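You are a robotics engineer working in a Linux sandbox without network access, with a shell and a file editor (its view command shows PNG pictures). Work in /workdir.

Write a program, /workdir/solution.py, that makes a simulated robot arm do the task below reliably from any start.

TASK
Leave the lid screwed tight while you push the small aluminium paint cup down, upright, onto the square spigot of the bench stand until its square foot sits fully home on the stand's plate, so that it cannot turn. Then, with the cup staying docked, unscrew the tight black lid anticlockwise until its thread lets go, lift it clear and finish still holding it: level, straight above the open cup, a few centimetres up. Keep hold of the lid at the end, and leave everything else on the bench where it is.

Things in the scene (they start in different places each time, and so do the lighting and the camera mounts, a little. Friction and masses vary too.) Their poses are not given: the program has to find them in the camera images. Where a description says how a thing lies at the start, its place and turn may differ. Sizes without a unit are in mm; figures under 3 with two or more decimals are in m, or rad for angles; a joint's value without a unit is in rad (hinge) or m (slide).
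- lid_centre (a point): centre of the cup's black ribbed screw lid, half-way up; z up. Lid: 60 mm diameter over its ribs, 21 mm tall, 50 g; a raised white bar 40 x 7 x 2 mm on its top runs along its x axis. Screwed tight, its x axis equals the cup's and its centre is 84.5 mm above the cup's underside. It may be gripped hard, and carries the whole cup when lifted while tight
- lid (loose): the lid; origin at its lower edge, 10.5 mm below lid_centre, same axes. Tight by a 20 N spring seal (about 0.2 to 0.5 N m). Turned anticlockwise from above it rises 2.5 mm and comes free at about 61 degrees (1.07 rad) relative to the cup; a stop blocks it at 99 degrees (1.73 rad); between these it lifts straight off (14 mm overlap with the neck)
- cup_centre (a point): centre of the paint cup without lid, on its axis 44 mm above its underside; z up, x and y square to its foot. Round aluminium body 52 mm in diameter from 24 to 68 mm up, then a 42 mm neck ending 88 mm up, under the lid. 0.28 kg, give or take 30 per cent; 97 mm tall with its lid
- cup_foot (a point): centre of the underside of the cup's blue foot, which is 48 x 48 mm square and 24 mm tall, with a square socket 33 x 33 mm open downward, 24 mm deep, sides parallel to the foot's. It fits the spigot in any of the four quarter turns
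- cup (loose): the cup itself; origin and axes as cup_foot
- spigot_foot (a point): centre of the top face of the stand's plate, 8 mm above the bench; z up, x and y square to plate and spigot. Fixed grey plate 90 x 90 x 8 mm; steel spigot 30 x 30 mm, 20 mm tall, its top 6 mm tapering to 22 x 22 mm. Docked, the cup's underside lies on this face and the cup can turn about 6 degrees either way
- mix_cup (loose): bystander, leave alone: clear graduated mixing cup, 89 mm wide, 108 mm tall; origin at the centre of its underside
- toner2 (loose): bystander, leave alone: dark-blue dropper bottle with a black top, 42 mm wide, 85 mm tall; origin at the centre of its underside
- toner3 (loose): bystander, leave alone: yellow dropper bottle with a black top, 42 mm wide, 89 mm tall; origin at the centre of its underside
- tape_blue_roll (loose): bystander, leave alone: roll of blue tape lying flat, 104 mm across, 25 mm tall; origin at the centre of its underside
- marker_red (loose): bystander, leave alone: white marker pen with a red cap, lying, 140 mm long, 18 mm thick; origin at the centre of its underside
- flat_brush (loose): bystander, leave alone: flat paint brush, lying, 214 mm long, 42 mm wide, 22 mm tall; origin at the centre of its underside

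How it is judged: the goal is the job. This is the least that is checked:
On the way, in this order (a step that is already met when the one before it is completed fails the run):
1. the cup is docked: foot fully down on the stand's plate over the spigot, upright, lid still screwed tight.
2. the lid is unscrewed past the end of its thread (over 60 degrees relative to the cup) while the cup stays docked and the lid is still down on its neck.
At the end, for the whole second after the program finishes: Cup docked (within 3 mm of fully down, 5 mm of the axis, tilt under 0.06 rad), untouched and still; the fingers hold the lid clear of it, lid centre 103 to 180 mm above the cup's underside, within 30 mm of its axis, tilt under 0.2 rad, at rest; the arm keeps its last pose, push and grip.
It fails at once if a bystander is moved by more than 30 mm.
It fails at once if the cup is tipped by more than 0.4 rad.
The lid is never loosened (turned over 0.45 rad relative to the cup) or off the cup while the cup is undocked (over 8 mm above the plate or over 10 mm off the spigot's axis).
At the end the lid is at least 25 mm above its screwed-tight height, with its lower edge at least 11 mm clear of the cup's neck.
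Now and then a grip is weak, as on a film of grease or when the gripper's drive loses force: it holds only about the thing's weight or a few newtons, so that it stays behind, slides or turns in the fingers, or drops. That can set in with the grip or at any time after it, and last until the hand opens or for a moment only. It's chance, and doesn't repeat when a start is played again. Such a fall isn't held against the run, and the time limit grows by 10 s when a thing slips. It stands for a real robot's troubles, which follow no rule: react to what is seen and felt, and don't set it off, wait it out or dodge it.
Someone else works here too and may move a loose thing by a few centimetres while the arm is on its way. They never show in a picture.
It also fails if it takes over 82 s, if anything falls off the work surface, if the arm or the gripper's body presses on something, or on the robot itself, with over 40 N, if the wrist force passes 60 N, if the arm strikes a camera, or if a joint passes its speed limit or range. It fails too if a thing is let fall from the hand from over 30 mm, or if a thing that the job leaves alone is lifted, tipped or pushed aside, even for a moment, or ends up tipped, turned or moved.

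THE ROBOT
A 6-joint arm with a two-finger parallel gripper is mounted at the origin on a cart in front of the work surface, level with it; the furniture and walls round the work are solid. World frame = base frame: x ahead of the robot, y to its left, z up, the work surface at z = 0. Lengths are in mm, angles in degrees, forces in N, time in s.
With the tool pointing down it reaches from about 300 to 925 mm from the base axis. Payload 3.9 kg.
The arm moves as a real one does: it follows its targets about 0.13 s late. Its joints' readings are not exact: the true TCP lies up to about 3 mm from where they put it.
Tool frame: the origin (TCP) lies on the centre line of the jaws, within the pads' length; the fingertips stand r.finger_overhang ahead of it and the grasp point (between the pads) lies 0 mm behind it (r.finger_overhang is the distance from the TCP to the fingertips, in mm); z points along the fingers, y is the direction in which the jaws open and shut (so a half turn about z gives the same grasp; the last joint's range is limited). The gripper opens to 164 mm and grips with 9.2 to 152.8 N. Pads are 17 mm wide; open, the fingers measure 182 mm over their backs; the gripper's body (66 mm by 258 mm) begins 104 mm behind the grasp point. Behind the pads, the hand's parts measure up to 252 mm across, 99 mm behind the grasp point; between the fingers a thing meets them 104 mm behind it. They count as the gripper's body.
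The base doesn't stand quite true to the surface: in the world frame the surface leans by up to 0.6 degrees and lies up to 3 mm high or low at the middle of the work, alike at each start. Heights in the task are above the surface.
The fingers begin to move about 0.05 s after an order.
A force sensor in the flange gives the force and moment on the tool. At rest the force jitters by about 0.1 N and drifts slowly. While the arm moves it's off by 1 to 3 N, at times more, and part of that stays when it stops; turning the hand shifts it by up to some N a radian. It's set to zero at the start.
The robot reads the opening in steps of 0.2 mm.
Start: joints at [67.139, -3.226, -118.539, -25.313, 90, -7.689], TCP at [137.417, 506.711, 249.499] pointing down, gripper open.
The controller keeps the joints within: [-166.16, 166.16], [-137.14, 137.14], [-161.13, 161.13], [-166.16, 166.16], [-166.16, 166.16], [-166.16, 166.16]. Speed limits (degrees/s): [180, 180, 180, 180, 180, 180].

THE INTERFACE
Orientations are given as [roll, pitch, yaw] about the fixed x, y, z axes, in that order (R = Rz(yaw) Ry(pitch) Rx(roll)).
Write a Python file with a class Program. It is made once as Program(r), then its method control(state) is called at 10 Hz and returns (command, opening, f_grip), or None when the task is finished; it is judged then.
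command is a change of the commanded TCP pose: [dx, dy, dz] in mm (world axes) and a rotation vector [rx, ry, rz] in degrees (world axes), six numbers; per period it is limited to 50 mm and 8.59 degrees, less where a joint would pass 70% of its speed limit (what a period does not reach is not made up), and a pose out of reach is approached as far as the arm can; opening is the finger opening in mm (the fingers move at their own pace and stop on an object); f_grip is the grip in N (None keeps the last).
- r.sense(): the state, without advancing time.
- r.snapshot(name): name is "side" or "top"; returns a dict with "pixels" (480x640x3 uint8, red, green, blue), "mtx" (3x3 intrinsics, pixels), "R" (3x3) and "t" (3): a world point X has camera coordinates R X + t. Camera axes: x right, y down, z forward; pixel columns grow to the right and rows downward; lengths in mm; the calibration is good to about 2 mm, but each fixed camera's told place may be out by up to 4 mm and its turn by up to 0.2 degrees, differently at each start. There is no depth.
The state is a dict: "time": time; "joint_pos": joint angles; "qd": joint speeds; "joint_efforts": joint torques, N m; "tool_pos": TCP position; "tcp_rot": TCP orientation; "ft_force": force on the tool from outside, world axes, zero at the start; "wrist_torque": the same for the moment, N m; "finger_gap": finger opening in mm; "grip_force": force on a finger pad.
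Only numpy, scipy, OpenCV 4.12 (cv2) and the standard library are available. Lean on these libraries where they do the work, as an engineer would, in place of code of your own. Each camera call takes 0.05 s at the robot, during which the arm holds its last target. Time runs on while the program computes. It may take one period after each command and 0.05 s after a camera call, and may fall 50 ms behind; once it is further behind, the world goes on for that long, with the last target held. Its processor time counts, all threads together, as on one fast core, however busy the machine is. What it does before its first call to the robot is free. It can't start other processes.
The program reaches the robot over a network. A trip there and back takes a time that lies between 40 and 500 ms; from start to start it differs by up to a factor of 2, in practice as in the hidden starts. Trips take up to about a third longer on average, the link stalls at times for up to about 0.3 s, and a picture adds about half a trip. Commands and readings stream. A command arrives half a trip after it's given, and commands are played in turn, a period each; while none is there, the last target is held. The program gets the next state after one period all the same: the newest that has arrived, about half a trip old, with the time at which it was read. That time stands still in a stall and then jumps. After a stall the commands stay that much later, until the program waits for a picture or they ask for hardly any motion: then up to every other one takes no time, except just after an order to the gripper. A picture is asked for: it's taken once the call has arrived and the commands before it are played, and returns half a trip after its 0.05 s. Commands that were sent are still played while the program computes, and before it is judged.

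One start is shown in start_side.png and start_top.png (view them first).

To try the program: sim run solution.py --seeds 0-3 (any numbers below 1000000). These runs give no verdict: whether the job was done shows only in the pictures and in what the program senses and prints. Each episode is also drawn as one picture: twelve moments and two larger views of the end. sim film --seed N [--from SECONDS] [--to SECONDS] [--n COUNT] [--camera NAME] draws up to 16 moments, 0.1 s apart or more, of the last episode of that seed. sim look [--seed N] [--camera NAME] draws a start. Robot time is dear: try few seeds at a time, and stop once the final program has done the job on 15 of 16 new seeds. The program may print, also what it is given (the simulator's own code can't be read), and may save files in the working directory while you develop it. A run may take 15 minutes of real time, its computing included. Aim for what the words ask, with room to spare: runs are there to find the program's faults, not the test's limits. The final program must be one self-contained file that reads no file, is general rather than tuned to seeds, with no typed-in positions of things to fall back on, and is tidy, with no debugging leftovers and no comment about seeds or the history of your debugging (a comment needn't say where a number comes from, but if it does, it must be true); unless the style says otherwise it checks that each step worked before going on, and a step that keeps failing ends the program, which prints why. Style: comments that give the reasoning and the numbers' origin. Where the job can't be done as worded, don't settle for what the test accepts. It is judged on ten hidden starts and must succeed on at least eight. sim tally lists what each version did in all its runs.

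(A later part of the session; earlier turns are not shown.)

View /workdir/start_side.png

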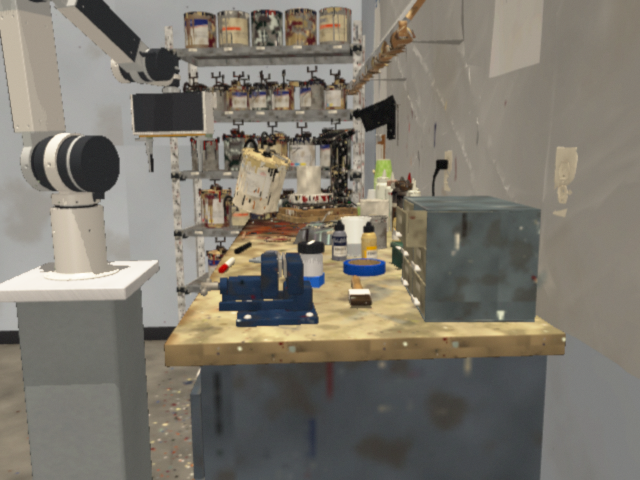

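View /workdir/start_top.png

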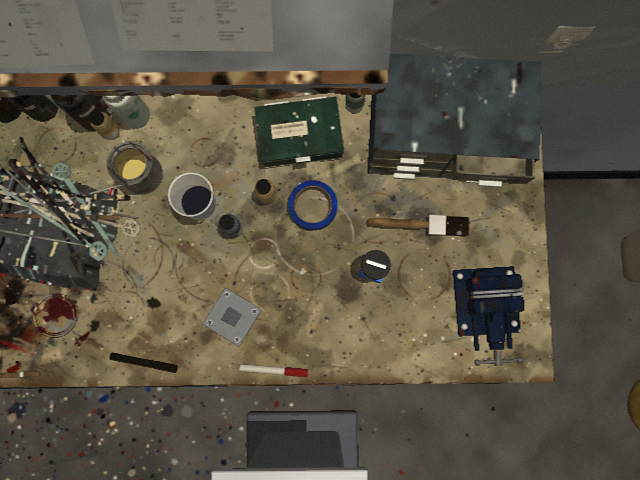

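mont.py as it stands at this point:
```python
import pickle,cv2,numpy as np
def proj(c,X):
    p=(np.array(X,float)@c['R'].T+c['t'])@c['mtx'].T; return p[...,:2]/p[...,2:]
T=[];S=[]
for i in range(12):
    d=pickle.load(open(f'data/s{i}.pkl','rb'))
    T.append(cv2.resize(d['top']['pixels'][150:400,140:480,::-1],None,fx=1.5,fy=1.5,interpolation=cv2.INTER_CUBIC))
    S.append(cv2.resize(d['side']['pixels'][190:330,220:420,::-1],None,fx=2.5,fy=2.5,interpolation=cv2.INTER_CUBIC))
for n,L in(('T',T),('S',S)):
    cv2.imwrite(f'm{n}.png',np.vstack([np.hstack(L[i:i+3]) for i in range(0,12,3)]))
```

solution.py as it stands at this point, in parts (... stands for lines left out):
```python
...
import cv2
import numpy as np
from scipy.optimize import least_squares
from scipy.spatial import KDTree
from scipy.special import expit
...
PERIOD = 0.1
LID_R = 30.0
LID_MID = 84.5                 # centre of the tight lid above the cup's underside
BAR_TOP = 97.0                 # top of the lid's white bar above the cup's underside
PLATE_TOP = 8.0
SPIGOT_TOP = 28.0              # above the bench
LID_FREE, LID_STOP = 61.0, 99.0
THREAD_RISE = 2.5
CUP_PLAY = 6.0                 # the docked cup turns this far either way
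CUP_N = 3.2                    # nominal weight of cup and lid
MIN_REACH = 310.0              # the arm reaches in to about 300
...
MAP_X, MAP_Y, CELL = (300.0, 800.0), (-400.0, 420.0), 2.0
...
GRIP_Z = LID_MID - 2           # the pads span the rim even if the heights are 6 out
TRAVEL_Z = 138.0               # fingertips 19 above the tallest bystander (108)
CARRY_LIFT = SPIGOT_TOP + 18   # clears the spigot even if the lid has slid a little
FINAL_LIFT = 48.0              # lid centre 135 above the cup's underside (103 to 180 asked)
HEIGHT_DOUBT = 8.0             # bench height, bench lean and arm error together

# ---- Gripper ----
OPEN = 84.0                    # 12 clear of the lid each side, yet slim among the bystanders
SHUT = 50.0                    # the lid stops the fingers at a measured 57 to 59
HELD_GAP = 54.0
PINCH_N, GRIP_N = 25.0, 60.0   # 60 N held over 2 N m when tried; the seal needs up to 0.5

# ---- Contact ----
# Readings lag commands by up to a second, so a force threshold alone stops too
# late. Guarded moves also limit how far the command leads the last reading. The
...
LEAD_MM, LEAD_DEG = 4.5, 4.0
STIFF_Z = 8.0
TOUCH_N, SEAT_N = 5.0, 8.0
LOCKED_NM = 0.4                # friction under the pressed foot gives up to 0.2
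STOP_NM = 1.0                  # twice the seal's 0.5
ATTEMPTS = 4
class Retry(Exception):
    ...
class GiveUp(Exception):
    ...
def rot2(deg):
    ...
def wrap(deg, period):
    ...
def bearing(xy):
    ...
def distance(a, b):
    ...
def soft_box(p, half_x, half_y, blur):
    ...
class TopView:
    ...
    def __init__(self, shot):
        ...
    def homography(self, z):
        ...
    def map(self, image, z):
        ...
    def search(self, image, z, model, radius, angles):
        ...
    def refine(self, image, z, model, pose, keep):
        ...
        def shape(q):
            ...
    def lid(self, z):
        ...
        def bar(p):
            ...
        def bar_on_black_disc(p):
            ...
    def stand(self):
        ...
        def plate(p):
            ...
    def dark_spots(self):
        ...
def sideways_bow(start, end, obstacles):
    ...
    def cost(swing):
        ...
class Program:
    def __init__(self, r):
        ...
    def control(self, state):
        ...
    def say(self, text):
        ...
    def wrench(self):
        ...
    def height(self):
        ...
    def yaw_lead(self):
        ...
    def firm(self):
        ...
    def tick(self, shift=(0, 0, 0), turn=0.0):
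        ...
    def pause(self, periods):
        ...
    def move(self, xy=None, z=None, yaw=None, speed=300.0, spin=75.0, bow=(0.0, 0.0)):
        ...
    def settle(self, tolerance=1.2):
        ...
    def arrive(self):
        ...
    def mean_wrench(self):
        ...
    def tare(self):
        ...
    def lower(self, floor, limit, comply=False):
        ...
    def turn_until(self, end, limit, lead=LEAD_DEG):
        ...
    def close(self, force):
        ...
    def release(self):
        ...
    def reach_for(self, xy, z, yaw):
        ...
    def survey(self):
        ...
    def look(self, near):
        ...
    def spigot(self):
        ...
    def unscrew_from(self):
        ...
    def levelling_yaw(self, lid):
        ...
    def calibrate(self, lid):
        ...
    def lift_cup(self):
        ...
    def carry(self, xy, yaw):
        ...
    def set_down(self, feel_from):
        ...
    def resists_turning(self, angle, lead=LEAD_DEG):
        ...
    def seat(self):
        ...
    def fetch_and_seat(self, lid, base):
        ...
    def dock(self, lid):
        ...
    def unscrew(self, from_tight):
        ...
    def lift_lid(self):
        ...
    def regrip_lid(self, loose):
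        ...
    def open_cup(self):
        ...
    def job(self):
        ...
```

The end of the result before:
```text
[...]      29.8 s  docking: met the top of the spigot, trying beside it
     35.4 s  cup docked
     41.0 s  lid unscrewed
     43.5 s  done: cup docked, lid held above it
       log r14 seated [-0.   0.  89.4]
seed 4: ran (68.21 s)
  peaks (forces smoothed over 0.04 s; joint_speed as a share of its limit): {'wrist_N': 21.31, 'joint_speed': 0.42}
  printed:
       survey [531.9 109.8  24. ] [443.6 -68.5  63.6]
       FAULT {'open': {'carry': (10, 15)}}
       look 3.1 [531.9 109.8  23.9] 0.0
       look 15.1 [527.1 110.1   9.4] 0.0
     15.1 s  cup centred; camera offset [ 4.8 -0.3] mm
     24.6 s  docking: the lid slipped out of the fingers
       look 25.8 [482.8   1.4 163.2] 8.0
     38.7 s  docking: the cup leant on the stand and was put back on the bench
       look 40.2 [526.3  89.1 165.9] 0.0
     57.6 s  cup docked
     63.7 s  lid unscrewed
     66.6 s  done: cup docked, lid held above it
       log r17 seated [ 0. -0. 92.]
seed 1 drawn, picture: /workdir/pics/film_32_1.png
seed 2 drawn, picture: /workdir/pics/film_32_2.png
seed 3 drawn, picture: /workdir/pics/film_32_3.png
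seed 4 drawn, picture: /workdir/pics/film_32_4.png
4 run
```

```bash
cd /workdir; cat > tp.py <<'E'
from solution import *
import pickle,time
out=[]
for i in range(12):
    d=pickle.load(open(f'data/s{i}.pkl','rb'))
    v=TopView(d['top']);l=v.lid(97);s=v.stand();sp=v.dark_spots()
    sp=sp[(np.linalg.norm(sp-l[:2],axis=1)>50)&(np.linalg.norm(sp-s[:2],axis=1)>50)]
    t=time.process_time();b=sideways_bow(l[:2],s[:2],sp);print(i,b.round(),round(time.process_time()-t,3),KDTree(sp).query([l[:2],s[:2]])[0].round())
    im=v.map(d['top']['pixels'][...,::-1].copy(),80)
    c=lambda p:((p-[MAP_X[0],MAP_Y[0]])/CELL).astype(int)
    q=c(sp);im[q[:,1],q[:,0]]=(255,0,255)
    u=np.linspace(0,1,30)[:,None];cv2.polylines(im,[c(l[:2]+u*(s[:2]-l[:2])+4*u*(1-u)*b).astype(np.int32)],False,(0,255,0),2)
    out.append(im)
cv2.imwrite('r.png',np.vstack([np.hstack(out[i:i+6]) for i in (0,6)]))
E
python tp.py; sed -n '175,620p' solution.py
```

View /workdir/r.png

```text
0 [ 0. -0.] 0.004 [ 92. 196.]
1 [ 0. -0.] 0.004 [106. 104.]
2 [-0.  0.] 0.003 [143. 155.]
3 [-0. -0.] 0.003 [99. 55.]
4 [ 0. -0.] 0.005 [155. 263.]
5 [ 0. -0.] 0.003 [ 87. 240.]
6 [-0.  0.] 0.004 [121.  84.]
7 [-20.   0.] 0.004 [178.  70.]
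8 [-58.  17.] 0.005 [ 62. 209.]
9 [0. 0.] 0.003 [162.  89.]
10 [-0.  0.] 0.005 [125. 105.]
11 [-37.  15.] 0.004 [ 80. 248.]

    def dark_spots(self):
        """Places (x, y) that may be tall: the bottles' black tops, the mixing cup's paint."""
        plane = self.map(self.grey, 80.0)
        dark = (plane < 0.35 * np.median(plane)).astype(np.uint8)
        dark = cv2.morphologyEx(dark, cv2.MORPH_OPEN, np.ones((6, 6), np.uint8))
        return np.argwhere(dark)[:, ::-1] * CELL + [MAP_X[0], MAP_Y[0]]


def sideways_bow(start, end, obstacles):
    """How far (x, y) the middle of a carry should swing out to keep off the obstacles."""
    if len(obstacles) == 0:
        return np.zeros(2)
    # Cup and fingers reach 38 from their axis, a bystander 15 beyond its dark
    # part, and someone may have moved it by 40.
    room = 38 + 15 + 40
    tree, side = KDTree(obstacles), rot2(bearing(end - start) + 90)[:, 0]
    s = np.linspace(0, 1, 30)[:, None]

    def cost(swing):
        path = start + s * (end - start) + 4 * s * (1 - s) * swing * side
        if np.linalg.norm(path, axis=1).min() < MIN_REACH:
            return np.inf
        return np.mean(np.maximum(room - tree.query(path)[0], 0) ** 2) + 0.5 * abs(swing)

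    return min(range(-120, 121, 20), key=cost) * side


class Program:
    def __init__(self, r):
        self.r = r
        self.state = r.sense()
        self.pos = np.array(self.state["tool_pos"], float)   # commanded pose, summed up
        self.yaw = float(self.state["tcp_rot"][2])
        self.opening, self.grip = OPEN, PINCH_N
        self.holding = False
        self.offset = np.zeros(2)    # arm coordinates minus camera coordinates
        self.eye = self.stand = self.obstacles = self.home = None
        self.zero = np.zeros(4)      # the wrench reading that stands for no contact
        self.loaded_fz = None        # vertical reading with the whole cup hanging in the hand
        self.seated = None           # TCP position at which the cup went home
        self.steps = self.job()

    def control(self, state):
        self.state = state
        try:
            return next(self.steps), self.opening, self.grip
        except StopIteration:
            self.say("done: cup docked, lid held above it")
        except GiveUp as why:
            self.say(f"giving up: {why}")
        return None

    def say(self, text):
        print(f"{self.state['time']:5.1f} s  {text}")

    # ---- Readings ----

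    @property
    def wrench(self):
        """Force on the tool and moment about the vertical."""
        return np.append(self.state["ft_force"], self.state["wrist_torque"][2])

    @property
    def height(self):
        return float(self.state["tool_pos"][2])

    @property
    def yaw_lead(self):
        return wrap(self.yaw - self.state["tcp_rot"][2], 360)

    @property
    def firm(self):
        return self.state["finger_gap"] > HELD_GAP and self.state["grip_force"] > 0.6 * self.grip

    # ---- Motion ----

    def tick(self, shift=(0, 0, 0), turn=0.0):
        """One control period. Fingers that close past the lid's width have lost it."""
        self.pos = self.pos + shift
        self.yaw += turn
        yield [*map(float, shift), 0.0, 0.0, float(turn)]
        if self.holding and self.state["finger_gap"] < HELD_GAP:
            self.holding = False
            raise Retry("the lid slipped out of the fingers")

    def pause(self, periods):
        for _ in range(periods):
            yield from self.tick()

    def move(self, xy=None, z=None, yaw=None, speed=300.0, spin=75.0, bow=(0.0, 0.0)):
        """A smooth move; `speed` and `spin` are peak rates, within the per-period limits."""
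        start, start_yaw = self.pos.copy(), self.yaw
        shift = np.append(start[:2] if xy is None else xy[:2], start[2] if z is None else z) - start
        turn = 0.0 if yaw is None else yaw - start_yaw
        bow = np.append(bow, 0.0)
        length = np.hypot(np.linalg.norm(shift), 2 * np.linalg.norm(bow))
        periods = max(3, int(np.ceil(1.5 * max(length / speed, abs(turn) / spin) / PERIOD)))
        for u in np.linspace(0, 1, periods + 1)[1:]:
            s = u * u * (3 - 2 * u)    # its peak rate is 1.5 times the mean
            yield from self.tick(start + s * shift + 4 * s * (1 - s) * bow - self.pos,
                                 start_yaw + s * turn - self.yaw)

    def settle(self, tolerance=1.2):
        """Wait until the readings show the commanded pose; say whether they did."""
        for _ in range(20):
            if np.linalg.norm(self.state["tool_pos"] - self.pos) < tolerance and abs(self.yaw_lead) < 0.7:
                return True
            yield from self.tick()
        return False

    def arrive(self):
        """End a move in free space, making up what the controller may have cut from it."""
        if not (yield from self.settle()):
            goal, goal_yaw = self.pos, self.yaw
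            self.pos, self.yaw = np.array(self.state["tool_pos"], float), self.yaw - self.yaw_lead
            yield from self.move(goal, goal[2], goal_yaw, speed=100.0)
            yield from self.settle()

    def mean_wrench(self):
        samples = []
        for _ in range(3):
            yield from self.tick()
            samples.append(self.wrench)
        return np.mean(samples, axis=0)

    def tare(self):
        """The sensor's offset changes with the pose, so each contact gets a fresh zero."""
        self.zero = yield from self.mean_wrench()

    def lower(self, floor, limit, comply=False):
        """Guarded descent to `floor`; say whether a force over `limit` stopped it."""
        for _ in range(200):
            push = self.wrench - self.zero
            if push[2] > limit:
                return True
            if self.height < floor + 1.0:
                break
            drop = np.clip(self.pos[2] - max(floor, self.height - LEAD_MM), 0.0, LEAD_MM / 3)
            # Give way to side forces above the sensor's noise, slowly because of the delay.
            give = 0.02 * (push[:2] - np.clip(push[:2], -1.5, 1.5)) * comply
            yield from self.tick((*give, -drop))
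        return False

    def turn_until(self, end, limit, lead=LEAD_DEG):
        """Guarded turn to the yaw `end`; say whether a moment over `limit` stopped it."""
        way = np.sign(end - self.yaw)
        for _ in range(250):
            if way * (self.zero - self.wrench)[3] > limit:
                return True
            if way * (end - self.yaw + self.yaw_lead) < 0.5:
                break
            room = min(way * (end - self.yaw), lead - way * self.yaw_lead)
            yield from self.tick(turn=way * np.clip(room, 0.0, lead / 3))
        return False

    # ---- Gripper ----

    def close(self, force):
        yield from self.pause(1)    # the arm lags its command more than the fingers do
        self.opening, self.grip = SHUT, force
        for _ in range(20):
            yield from self.tick()
            if self.firm:
                yield from self.pause(2)    # the cup is still being pushed upright
                self.holding = True
                return
            if self.state["finger_gap"] < HELD_GAP:
                raise Retry("the fingers missed the lid")
        raise Retry("the grip did not build up its force")

    def release(self):
        self.holding, self.opening = False, OPEN
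        yield from self.pause(3)    # the fingers part at a measured 140 mm/s

    def reach_for(self, xy, z, yaw):
        """Put the open fingers round the lid, feeling for it in case it has been moved."""
        yield from self.move(xy, TRAVEL_Z, yaw)
        tips_on_lid = z - GRIP_Z + BAR_TOP + self.r.finger_overhang
        yield from self.move(z=tips_on_lid + HEIGHT_DOUBT - 2, speed=150.0)
        yield from self.arrive()
        yield from self.tare()
        if (yield from self.lower(tips_on_lid - HEIGHT_DOUBT, TOUCH_N)):
            raise Retry("a finger came down on something")
        yield from self.move(z=z, speed=80.0)

    # ---- Looking ----

    def survey(self):
        """Find the stand, the cup and what lies in the way, with the arm still aside."""
        for _ in range(ATTEMPTS):
            view = TopView(self.r.snapshot("top"))
            self.stand, lid = view.stand(), view.lid(BAR_TOP)
            if self.stand is not None and lid is not None:
                spots = view.dark_spots()
                others = [np.linalg.norm(spots - p[:2], axis=1) > 50 for p in (lid, self.stand)]
                self.eye, self.obstacles = view.eye, spots[others[0] & others[1]]
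                return lid
            yield from self.tick()
        raise GiveUp("the stand or the cup is not in the top picture")

    def look(self, near):
        """Let go, draw back just enough to uncover the place `near`, and find the lid.

        Returns its (x, y, yaw) in arm coordinates and the height the cup stands at.
        """
        if self.opening != OPEN:
            yield from self.release()
        if self.pos[2] < TRAVEL_Z - 1:
            yield from self.move(z=TRAVEL_Z, speed=200.0)
        radius, angle = np.linalg.norm(near[:2]), bearing(near)
        # The lid's radius and half the wrist make 70; the wrist's top, 400 above
        # the lid, also cuts into a line of sight that leans towards the base.
        lean = (radius - self.eye[:2] @ near[:2] / radius) / self.eye[2]
        back = 85 + 400 * max(lean, 0.0)
        aside = -30 * np.sign(angle)    # last resort: swing the whole arm out of the way
        for extra, swing in ((0, 0), (70, 0), (70, aside)):
            xy = rot2(angle + swing)[:, 0] * max(radius - back - extra, MIN_REACH)
            yield from self.move(xy, TRAVEL_Z, angle + swing)
            yield from self.pause(1)
            view = TopView(self.r.snapshot("top"))
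            lid = view.lid(BAR_TOP)
            if lid is None:
                continue
            # The foot can be on the plate out to their half diagonals, 64 + 34, plus its lean.
            base = PLATE_TOP if distance(lid, self.stand) < 105 else 0.0
            lid[:2] += (view.eye[:2] - lid[:2]) * base / (view.eye[2] - BAR_TOP) + self.offset
            return lid, base
        raise GiveUp("the lid's top is not to be seen any more")

    # ---- The steps of the job ----

    @property
    def spigot(self):
        return self.stand[:2] + self.offset

    @property
    def unscrew_from(self):
        """A hand yaw from which, give or take 45, the last joint can turn 140 further."""
        return bearing(self.spigot) - 50

    def levelling_yaw(self, lid):
        """Jaws in line with the spigot: they right a lid or cup that leans away from it."""
        middle = bearing(lid)
        return middle + wrap(bearing(lid[:2] - self.spigot) + 90 - middle, 180)

    def calibrate(self, lid):
        """Centre the cup under the hand and learn the camera's offset from where it ends up."""
        lid, _ = yield from self.look(lid)
        for _ in range(ATTEMPTS):
            centre, centred = lid[:2].copy(), True
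            try:
                yield from self.reach_for(centre, GRIP_Z, bearing(centre) - 90)
                yield from self.close(PINCH_N)
                yield from self.release()
                yield from self.move(yaw=bearing(centre))
                yield from self.close(PINCH_N)
            except Retry as why:
                self.say(f"centring: {why}")
                centred = False
            lid, _ = yield from self.look(centre)
            # Camera and arm errors add up to 12 at most; beyond that the cup was moved.
            if centred and distance(lid, centre) < 12:
                self.offset, self.home = centre - lid[:2], centre
                self.say(f"cup centred; camera offset {self.offset.round(1)} mm")
                return np.append(centre, lid[2])
        raise GiveUp("the cup could not be centred under the hand")

    def lift_cup(self):
        """Raise the cup a little, check by its weight that it came along, then lift it."""
        z = self.pos[2]
        yield from self.move(z=z + 5)
        yield from self.settle()
        weight = self.zero[2] - (yield from self.mean_wrench())[2]
        if weight < 1.3 or not self.firm:    # cup and lid weigh 2.4 N at least
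            yield from self.move(z=z)
            raise Retry("the grip is too weak to lift the cup")
        yield from self.move(z=z + CARRY_LIFT, speed=120.0)

    def carry(self, xy, yaw):
        """Low and unhurried, so that a cup that drops lands on its foot."""
        bow = sideways_bow(self.pos[:2], xy, self.obstacles)
        yield from self.move(xy, yaw=yaw, speed=200.0, bow=bow)
        yield from self.arrive()

    def set_down(self, feel_from):
        """Put the held cup back where it was centred, feeling for the bench from a given height."""
        yield from self.move(z=max(self.pos[2], GRIP_Z + CARRY_LIFT), speed=120.0)
        yield from self.carry(self.home, self.yaw)
        yield from self.tare()
        yield from self.move(z=feel_from, speed=80.0)
        yield from self.lower(GRIP_Z - 2 * HEIGHT_DOUBT, TOUCH_N)

    def resists_turning(self, angle, lead=LEAD_DEG):
        """Does the spigot hold the cup? Tried clockwise, which cannot loosen the lid."""
        return (yield from self.turn_until(self.yaw - angle, LOCKED_NM, lead))

    def seat(self):
        """Press the cup home. False, with the cup raised again, if it meets the spigot's top."""
        seated_z = GRIP_Z + PLATE_TOP
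        if not (yield from self.lower(seated_z - HEIGHT_DOUBT - 2, SEAT_N, comply=True)):
            raise Retry("the fingers slid down the lid")
        contact = self.height
        # A cup caught on the taper stands at least 14 too high.
        if contact < seated_z + HEIGHT_DOUBT:
            yield from self.move(z=contact - SEAT_N / STIFF_Z, yaw=self.yaw - CUP_PLAY)
            if not (yield from self.resists_turning(4 * CUP_PLAY)):
                yield from self.move(z=contact + 1)
                raise Retry("the lid turned in the fingers")
            self.seated = np.append(self.pos[:2], self.height)
            return True
        # It may yet be home, having slid down in the fingers. Raised by more than
        # the taper's 6, only a cup that is well down on the spigot still cannot turn.
        yield from self.move(z=contact + 7)
        yield from self.settle()
        if (yield from self.resists_turning(3.5 * CUP_PLAY, 2 * LEAD_DEG)):
            yield from self.move(z=contact + 1, yaw=self.yaw - self.yaw_lead + CUP_PLAY)
            raise Retry("the cup has slid down in the fingers")
        return False

    def fetch_and_seat(self, lid, base):
        """Take the cup from where it stands and dock it."""
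        misfit = wrap(self.stand[2] - lid[2], 90)
        on_spigot = distance(lid, self.spigot) < 6 and abs(misfit) < 20
        leaning = base > 0 and not on_spigot
        yaw = self.unscrew_from if on_spigot else self.levelling_yaw(lid) if leaning else bearing(lid)
        yield from self.reach_for(lid, GRIP_Z + base, yaw)
        yield from self.close(GRIP_N)
        if on_spigot:
            self.loaded_fz = self.zero[2] - CUP_N
            yaw += misfit
            yield from self.move(yaw=yaw)
            yield from self.settle()
        else:
            yield from self.lift_cup()
            if leaning:
                yield from self.set_down(GRIP_Z + base + HEIGHT_DOUBT)
                raise Retry("the cup leant on the stand and was put back on the bench")
            yaw = self.unscrew_from + wrap(yaw + misfit - self.unscrew_from, 90)
            yield from self.carry(self.spigot, yaw)
            yield from self.tare()
            self.loaded_fz = self.zero[2]
            yield from self.move(z=GRIP_Z + SPIGOT_TOP + HEIGHT_DOUBT, speed=60.0)
        if (yield from self.seat()):
            return
        # The cup may have turned in the fingers (their pads can jump a rib, some 15
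        # degrees) or be off to one side; the spigot forgives 6 degrees and 5.5 mm.
        for turn, step in ((-14, (0, 0)), (14, (0, 0)), (0, (6, 0)), (0, (-6, 0)), (0, (0, 6)), (0, (0, -6))):
            self.say("docking: met the top of the spigot, trying beside it")
            yield from self.move(self.spigot + rot2(self.stand[2]) @ step, yaw=yaw + turn)
            yield from self.settle()
            if (yield from self.seat()):
                return
        yield from self.set_down(GRIP_Z + SPIGOT_TOP)
        raise Retry("the socket did not find the spigot")

    def dock(self, lid):
        base = 0.0
        for _ in range(ATTEMPTS):
            try:
                yield from self.fetch_and_seat(lid, base)
                self.say("cup docked")
                return
            except Retry as why:
                self.say(f"docking: {why}")
            lid, base = yield from self.look(self.pos)
        raise GiveUp("the cup could not be docked")

    def unscrew(self, from_tight):
        """Turn the lid until its stop is felt, then back to the middle of its free range."""
        start, z = self.yaw - self.yaw_lead, self.height - 0.5
        # The docking test leaves the cup at the clockwise end of its play.
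        stop = start + 2 * CUP_PLAY + LID_STOP
        if from_tight:
            # Rise with the thread, then run on to the stop's nominal place; give in
            # the lid and the pads puts the felt stop some 10 degrees further on.
            yield from self.move(z=z + THREAD_RISE, yaw=start + 2 * CUP_PLAY + LID_FREE, spin=45.0)
            yield from self.move(yaw=stop)
        # After a slip the stop can be anywhere, and the long way needs a brisker search.
        lead = LEAD_DEG if from_tight else 2.5 * LEAD_DEG
        if not (yield from self.turn_until(stop + 20, STOP_NM, lead)):
            raise Retry("the lid turned in the fingers")
        yield from self.move(yaw=self.yaw - self.yaw_lead - (LID_STOP - LID_FREE) / 2)

    def lift_lid(self):
        """Lift the lid off; False, with the lid down again, if the cup comes along."""
        z = self.pos[2]
        yield from self.move(z=z + 5)    # the cup stays docked even if it follows this far
        yield from self.settle()
        if (yield from self.mean_wrench())[2] < self.loaded_fz + 1.0:    # the cup weighs 2 N or more
            yield from self.move(z=z)
            return False
        yield from self.move(z=z + FINAL_LIFT, speed=80.0)
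        yield from self.arrive()
        yield from self.pause(4)
        if not self.firm:
            yield from self.move(z=z + FINAL_LIFT / 2, speed=80.0)
            yield from self.lower(z, TOUCH_N)
            raise Retry("the grip went weak, so the lid was put back")
        return True

    def regrip_lid(self, loose):
        """Take a fresh grip on the lid: a loose one where it is seen, else with the wrist wound back."""
        if loose:
            lid, _ = yield from self.look(self.spigot)
            if distance(lid, self.spigot) > 12:
                raise GiveUp("the lid has fallen off the cup")
            yield from self.reach_for(lid, self.seated[2] + THREAD_RISE, self.levelling_yaw(lid))
        else:
            yield from self.release()
            yield from self.move(self.seated, self.seated[2] + THREAD_RISE / 2, self.unscrew_from)
            yield from self.settle()
            yield from self.tare()
        self.loaded_fz = self.zero[2] - CUP_N
        yield from self.close(GRIP_N)

    def open_cup(self):
        free = False
        for attempt in range(ATTEMPTS):
            try:
                if attempt:
                    yield from self.regrip_lid(loose=free)
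                if not free:
                    yield from self.unscrew(from_tight=attempt == 0)
                    self.say("lid unscrewed")
                    free = True
                free = yield from self.lift_lid()
                if free:
                    return
                raise Retry("the cup came up with the lid")
            except Retry as why:
                self.say(f"opening: {why}")
        raise GiveUp("the lid could not be taken off")

    def job(self):
        lid = yield from self.survey()
        lid = yield from self.calibrate(lid)
        yield from self.dock(lid)
        yield from self.open_cup()
```

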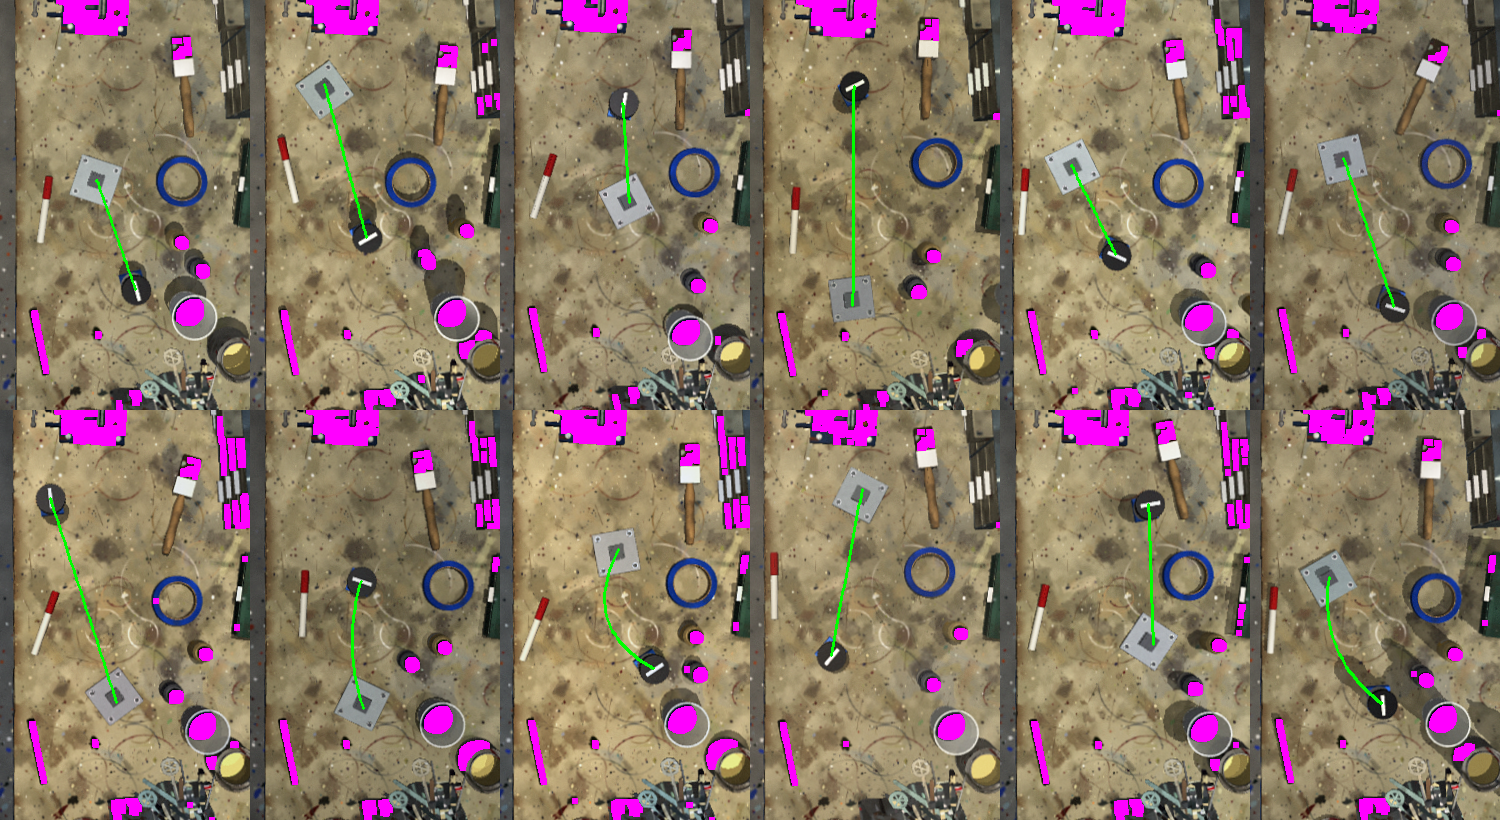

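```bash
cd /workdir; python - <<'E'
s=open('solution.py').read()
def rep(a,b):
    global s
    assert s.count(a)==1,a
    s=s.replace(a,b)
rep('''    def levelling_yaw(self''','''    def pinch_yaws(self, xy):
        """Two yaws at right angles between which no finger sweeps past the nearest obstacle.

        The second is the nearer to the hand's yaw in `look`, and serves for lifting too.
        """
        middle = rest = bearing(xy)
        if len(self.obstacles):
            towards = self.obstacles - xy[:2]
            nearest = towards[np.linalg.norm(towards, axis=1).argmin()]
            middle += wrap(bearing(nearest) - rest, 180)    # the fingers stand at yaw +- 90
        return sorted((middle - 45, middle + 45), key=lambda yaw: -abs(yaw - rest))

    def levelling_yaw(self''')
rep('''            try:
                yield from self.reach_for(centre, GRIP_Z, bearing(centre) - 90)''','''            first, second = self.pinch_yaws(centre)
            try:
                yield from self.reach_for(centre, GRIP_Z, first)''')
rep("self.move(yaw=bearing(centre))","self.move(yaw=second)")
rep('''        yaw = self.unscrew_from if on_spigot else self.levelling_yaw(lid) if leaning else bearing(lid)
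''','''        if on_spigot:
            yaw = self.unscrew_from
        else:
            yaw = self.levelling_yaw(lid) if leaning else self.pinch_yaws(lid)[1]
''')
rep('''        # The cup may have turned in the fingers (their pads can jump a rib, some 15
        # degrees) or be off''','''        # The cup may have turned in the fingers (a grip can make it jump by some 15
        # degrees) or be off''')
rep('''nominal place; give in
            # the lid and the pads puts the felt stop some 10 degrees further on.''','''nominal place; by
            # measurement the stop's full moment is felt some 10 degrees further on.''')
rep("measured 57 to 59","measured 56 to 59")
rep("the wrist's top, 400 above\n        # the lid,","the wrist's top, about 400\n        # above the lid,")
rep("def settle(self, tolerance=1.2)","def settle(self)")
rep("self.pos) < tolerance and","self.pos) < 1.2 and")
rep("        if (yield from self.seat()):\n            return\n        # The cup may","        if (yield from self.seat()):\n            return\n        # The cup may")
open('solution.py','w').write(s)
E
sim run solution.py --seeds 100-107
```

```text
seed 100: ran (44.32 s)
  peaks (forces smoothed over 0.04 s; joint_speed as a share of its limit): {'wrist_N': 19.25, 'joint_speed': 0.41}
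  printed:
     14.8 s  cup centred; camera offset [2.6 6.6] mm
     33.8 s  cup docked
     39.9 s  lid unscrewed
     42.6 s  done: cup docked, lid held above it
seed 101: ran (42.83 s)
  peaks (forces smoothed over 0.04 s; joint_speed as a share of its limit): {'wrist_N': 23.5, 'joint_speed': 0.41}
  printed:
     16.0 s  cup centred; camera offset [ 0.2 -0.8] mm
     32.6 s  cup docked
     38.5 s  lid unscrewed
     41.2 s  done: cup docked, lid held above it
seed 102: ran (42.8 s)
  peaks (forces smoothed over 0.04 s; joint_speed as a share of its limit): {'wrist_N': 22.18, 'joint_speed': 0.41}
  printed:
     14.7 s  cup centred; camera offset [-3.1 -2.2] mm
     32.3 s  cup docked
     38.4 s  lid unscrewed
     41.2 s  done: cup docked, lid held above it
seed 103: ran (44.32 s)
  peaks (forces smoothed over 0.04 s; joint_speed as a share of its limit): {'wrist_N': 20.81, 'joint_speed': 0.41}
  printed:
     15.4 s  cup centred; camera offset [ 0.5 -8.6] mm
     34.0 s  cup docked
     40.0 s  lid unscrewed
     42.7 s  done: cup docked, lid held above it
seed 104: ran (44.28 s)
  peaks (forces smoothed over 0.04 s; joint_speed as a share of its limit): {'wrist_N': 21.17, 'joint_speed': 0.41}
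  printed:
     14.5 s  cup centred; camera offset [5.6 1.9] mm
     33.6 s  cup docked
     39.8 s  lid unscrewed
     42.6 s  done: cup docked, lid held above it
seed 105: ran (39.88 s)
  peaks (forces smoothed over 0.04 s; joint_speed as a share of its limit): {'wrist_N': 18.49, 'joint_speed': 0.41}
  printed:
     13.0 s  cup centred; camera offset [-3.1 -5.7] mm
     30.1 s  cup docked
     35.8 s  lid unscrewed
     38.4 s  done: cup docked, lid held above it
seed 106: ran (55.93 s)
  peaks (forces smoothed over 0.04 s; joint_speed as a share of its limit): {'wrist_N': 24.96, 'joint_speed': 0.41}
  printed:
     17.3 s  cup centred; camera offset [3.9 2.1] mm
     25.4 s  docking: the grip is too weak to lift the cup
     45.4 s  cup docked
     51.6 s  lid unscrewed
     54.3 s  done: cup docked, lid held above it
seed 107: ran (43.35 s)
  peaks (forces smoothed over 0.04 s; joint_speed as a share of its limit): {'wrist_N': 21.13, 'joint_speed': 0.41}
  printed:
     15.6 s  cup centred; camera offset [-0.   3.3] mm
     32.9 s  cup docked
     39.0 s  lid unscrewed
     41.7 s  done: cup docked, lid held above it
seed 100 drawn, picture: /workdir/pics/film_40_100.png
seed 101 drawn, picture: /workdir/pics/film_40_101.png
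seed 102 drawn, picture: /workdir/pics/film_40_102.png
seed 103 drawn, picture: /workdir/pics/film_40_103.png
seed 104 drawn, picture: /workdir/pics/film_40_104.png
seed 105 drawn, picture: /workdir/pics/film_40_105.png
seed 106 drawn, picture: /workdir/pics/film_40_106.png
seed 107 drawn, picture: /workdir/pics/film_40_107.png
8 run
```

```bash
cd /workdir; sim run solution.py --seeds 108-115 | grep -v drawn; python - <<'E'
import cv2,glob,numpy as np
L=[]
for s in range(100,116):
    im=cv2.imread(glob.glob(f'pics/film_*_{s}.png')[0])
    c=cv2.resize(im[795:965,780:980],None,fx=2,fy=2,interpolation=cv2.INTER_CUBIC)
    c=(255*(c/255.)**0.65).astype(np.uint8);cv2.putText(c,str(s),(5,20),0,.7,(0,255,255),2);L.append(c)
cv2.imwrite('r.png',np.vstack([np.hstack(L[i:i+4]) for i in range(0,16,4)]))
E
```

View /workdir/r.png

```text
seed 108: ran (43.8 s)
  peaks (forces smoothed over 0.04 s; joint_speed as a share of its limit): {'wrist_N': 20.84, 'joint_speed': 0.41}
  printed:
     15.3 s  cup centred; camera offset [1.  3.3] mm
     33.2 s  cup docked
     39.4 s  lid unscrewed
     42.2 s  done: cup docked, lid held above it
seed 109: ran (47.91 s)
  peaks (forces smoothed over 0.04 s; joint_speed as a share of its limit): {'wrist_N': 18.67, 'joint_speed': 0.41}
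  printed:
     16.3 s  cup centred; camera offset [3.5 5.5] mm
     36.9 s  cup docked
     43.3 s  lid unscrewed
     46.2 s  done: cup docked, lid held above it
seed 110: ran (45.97 s)
  peaks (forces smoothed over 0.04 s; joint_speed as a share of its limit): {'wrist_N': 19.84, 'joint_speed': 0.41}
  printed:
     15.9 s  cup centred; camera offset [7.7 0.2] mm
     35.3 s  cup docked
     41.5 s  lid unscrewed
     44.3 s  done: cup docked, lid held above it
seed 111: ran (39.73 s)
  peaks (forces smoothed over 0.04 s; joint_speed as a share of its limit): {'wrist_N': 19.91, 'joint_speed': 0.41}
  printed:
     14.3 s  cup centred; camera offset [1.5 2.8] mm
     29.4 s  cup docked
     35.4 s  lid unscrewed
     38.1 s  done: cup docked, lid held above it
seed 112: ran (45.88 s)
  peaks (forces smoothed over 0.04 s; joint_speed as a share of its limit): {'wrist_N': 20.62, 'joint_speed': 0.41}
  printed:
     14.9 s  cup centred; camera offset [ 0.7 -3.4] mm
     35.0 s  cup docked
     41.2 s  lid unscrewed
     44.2 s  done: cup docked, lid held above it
seed 113: ran (45.33 s)
  peaks (forces smoothed over 0.04 s; joint_speed as a share of its limit): {'wrist_N': 19.86, 'joint_speed': 0.42}
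  printed:
     15.2 s  cup centred; camera offset [-3.7 -1.2] mm
     34.3 s  cup docked
     40.6 s  lid unscrewed
     43.6 s  done: cup docked, lid held above it
seed 114: ran (43.79 s)
  peaks (forces smoothed over 0.04 s; joint_speed as a share of its limit): {'wrist_N': 21.1, 'joint_speed': 0.42}
  printed:
     15.9 s  cup centred; camera offset [7.8 1.9] mm
     33.5 s  cup docked
     39.5 s  lid unscrewed
     42.2 s  done: cup docked, lid held above it
seed 115: ran (51.07 s)
  peaks (forces smoothed over 0.04 s; joint_speed as a share of its limit): {'wrist_N': 21.93, 'joint_speed': 0.42}
  printed:
     15.2 s  cup centred; camera offset [3.1 0.2] mm
     21.8 s  docking: the grip is too weak to lift the cup
     41.2 s  cup docked
     46.9 s  lid unscrewed
     49.5 s  done: cup docked, lid held above it
8 run
```

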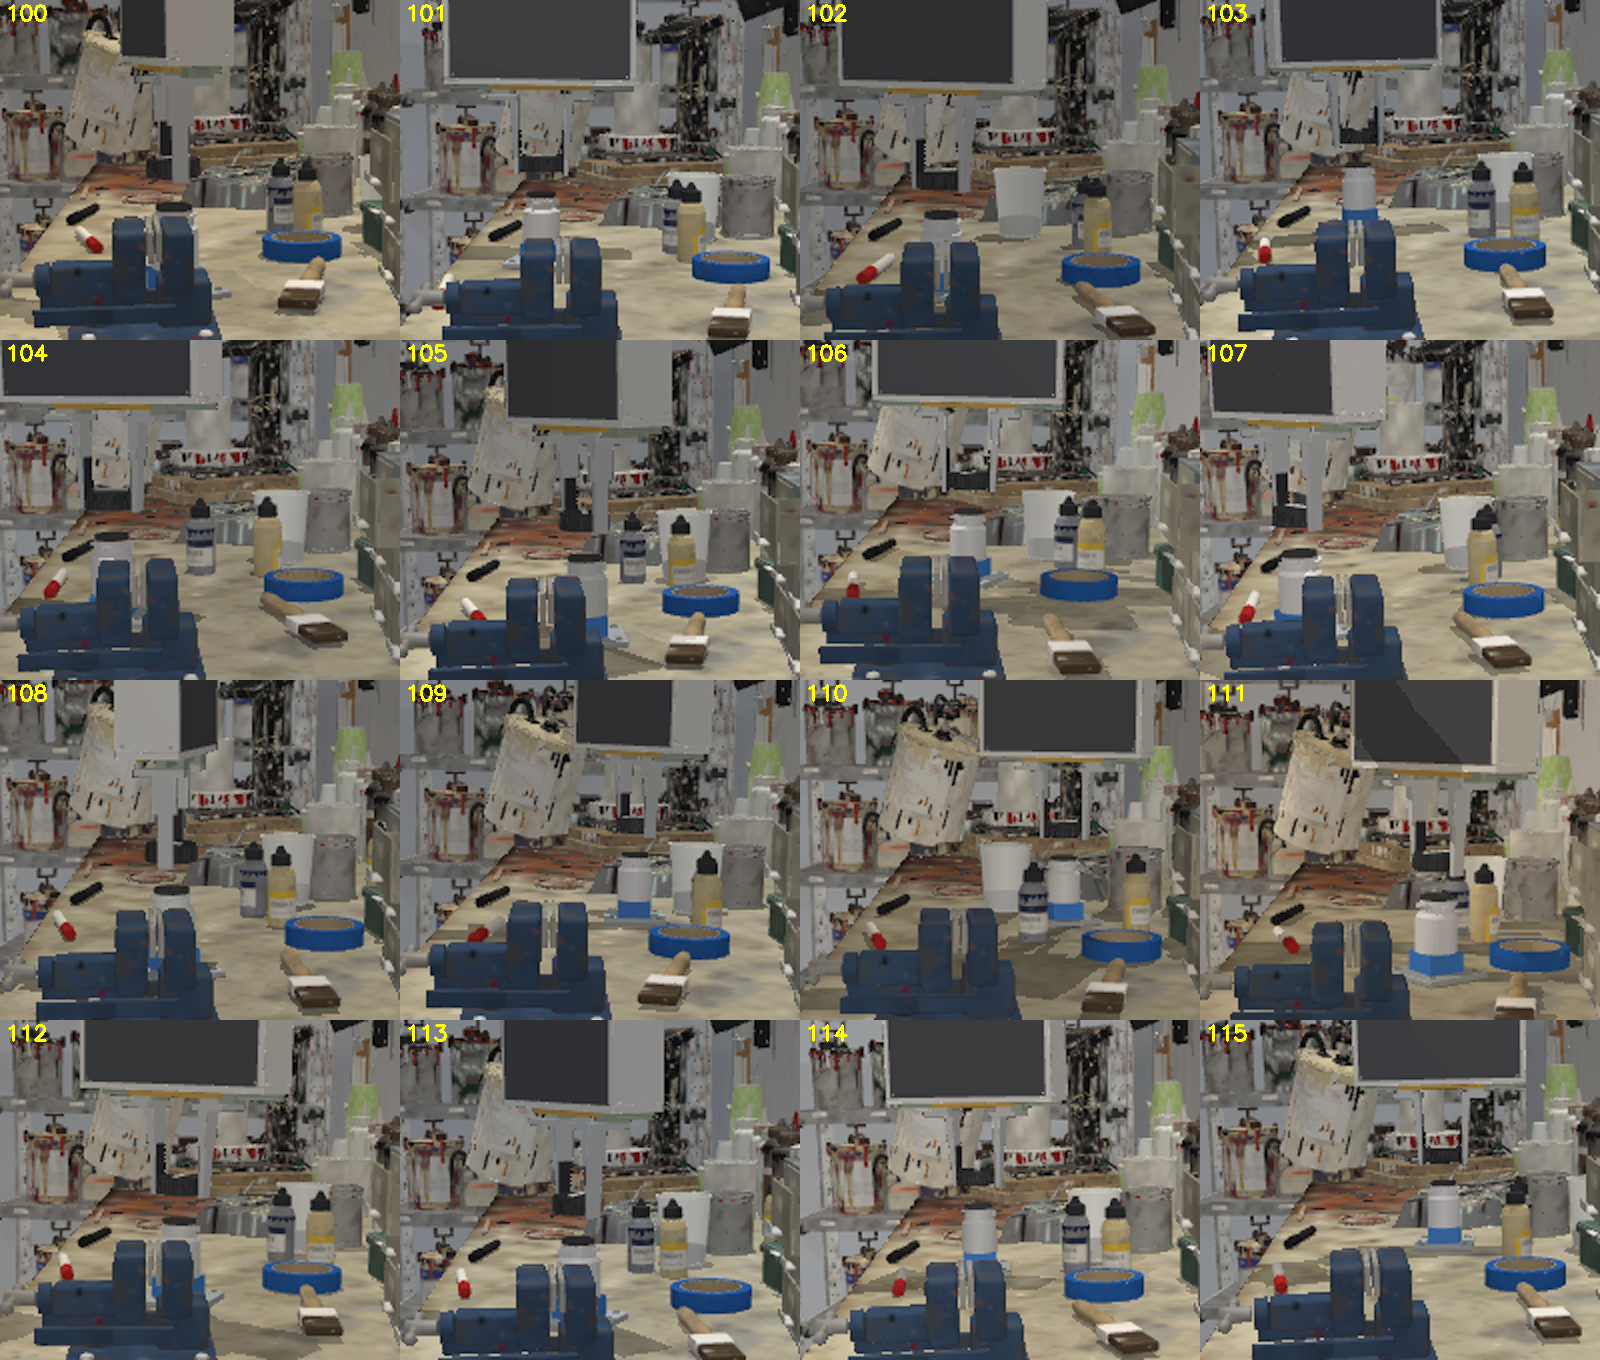

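```bash
cd /workdir; python - <<'E'
import cv2,subprocess,numpy as np
L=[]
for s in range(100,116):
    fr=[]
    for a in (['--from','0','--to','0.1'],['--from','37.5','--to','37.6']) if 0 else ([],):
        p=subprocess.run(['sim','film','--seed',str(s),'--n','2','--camera','top'],capture_output=True,text=True).stdout.split()[-1]
    im=cv2.imread(p)
    if s==100: print(im.shape)
    h,w=im.shape[:2]; fw=h*4//3
    a,b=im[:,:fw],im[:,fw:2*fw]
    g=lambda x:cv2.cvtColor(x,cv2.COLOR_BGR2GRAY)
    c=np.dstack([g(a),g(a),g(b)])[int(.25*h):int(.85*h),int(.2*fw):int(.8*fw)]
    c=cv2.resize(c,(400,300),interpolation=cv2.INTER_CUBIC);c=cv2.convertScaleAbs(c,alpha=1.5);cv2.putText(c,str(s),(5,20),0,.7,(0,255,255),2);L.append(c)
cv2.imwrite('r.png',np.vstack([np.hstack(L[i:i+4]) for i in range(0,16,4)]))
E
sim tally; grep -n "seed\|dbg" solution.py; python -m pyflakes solution.py 2>/dev/null
```

View /workdir/r.png

```text
(450, 1200, 3)
version 1, grab.py: 12 runs, on seeds 0-11; peak wrist force 0 N, highest fall 0 mm, largest shift of a thing to be left alone 1 mm
version 2, exp1.py: 1 runs, on seeds 0; peak wrist force 24 N, highest fall 0 mm, largest shift of a thing to be left alone 0 mm
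version 3, dbg.py: 3 runs, on seeds 1-3; peak wrist force 19 N, highest fall 0 mm, largest shift of a thing to be left alone 0 mm
version 4, dbg.py: 8 runs, on seeds 4-11; peak wrist force 22 N, highest fall 1 mm, largest shift of a thing to be left alone 0 mm
version 5, inj.py: 4 runs, on seeds 1-4; peak wrist force 20 N, highest fall 26 mm, largest shift of a thing to be left alone 0 mm
version 6, inj.py: 4 runs, on seeds 1-4; peak wrist force 26 N, highest fall 19 mm, largest shift of a thing to be left alone 0 mm
version 7, solution.py as it stands: 16 runs, on seeds 100-115; peak wrist force 25 N, highest fall 1 mm, largest shift of a thing to be left alone 0 mm
```

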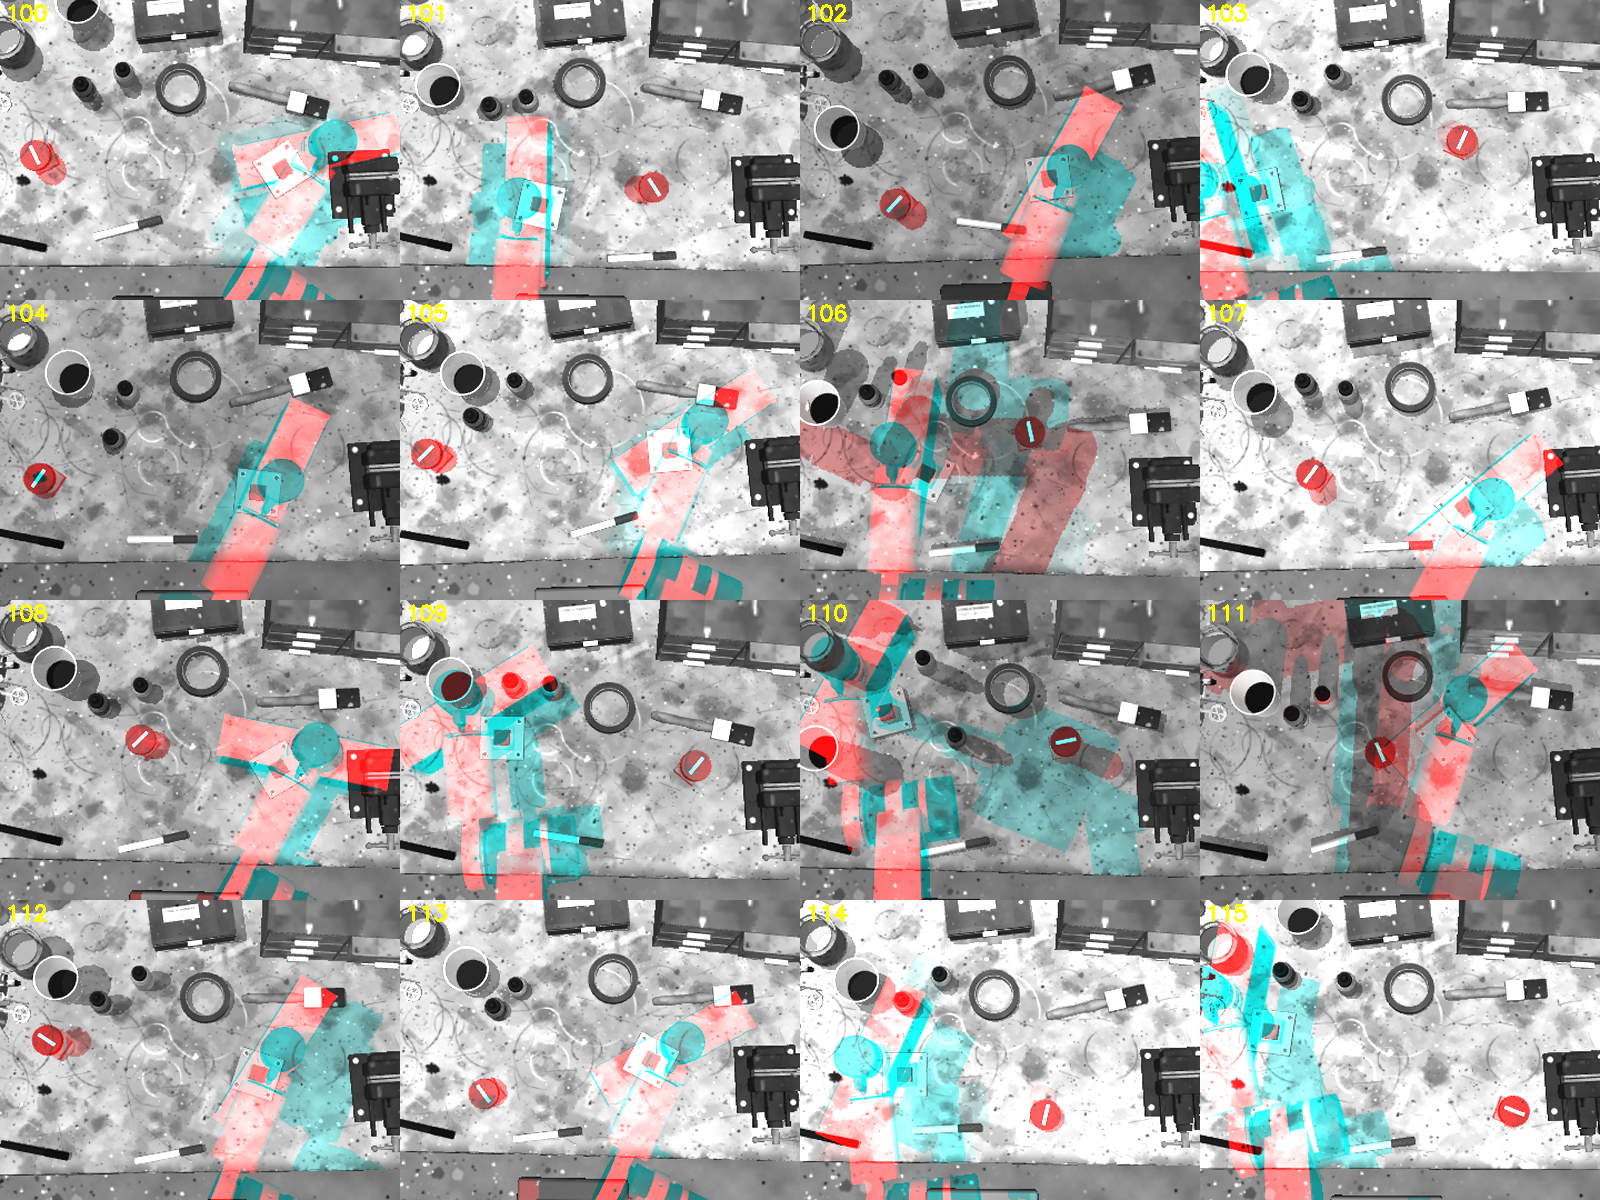

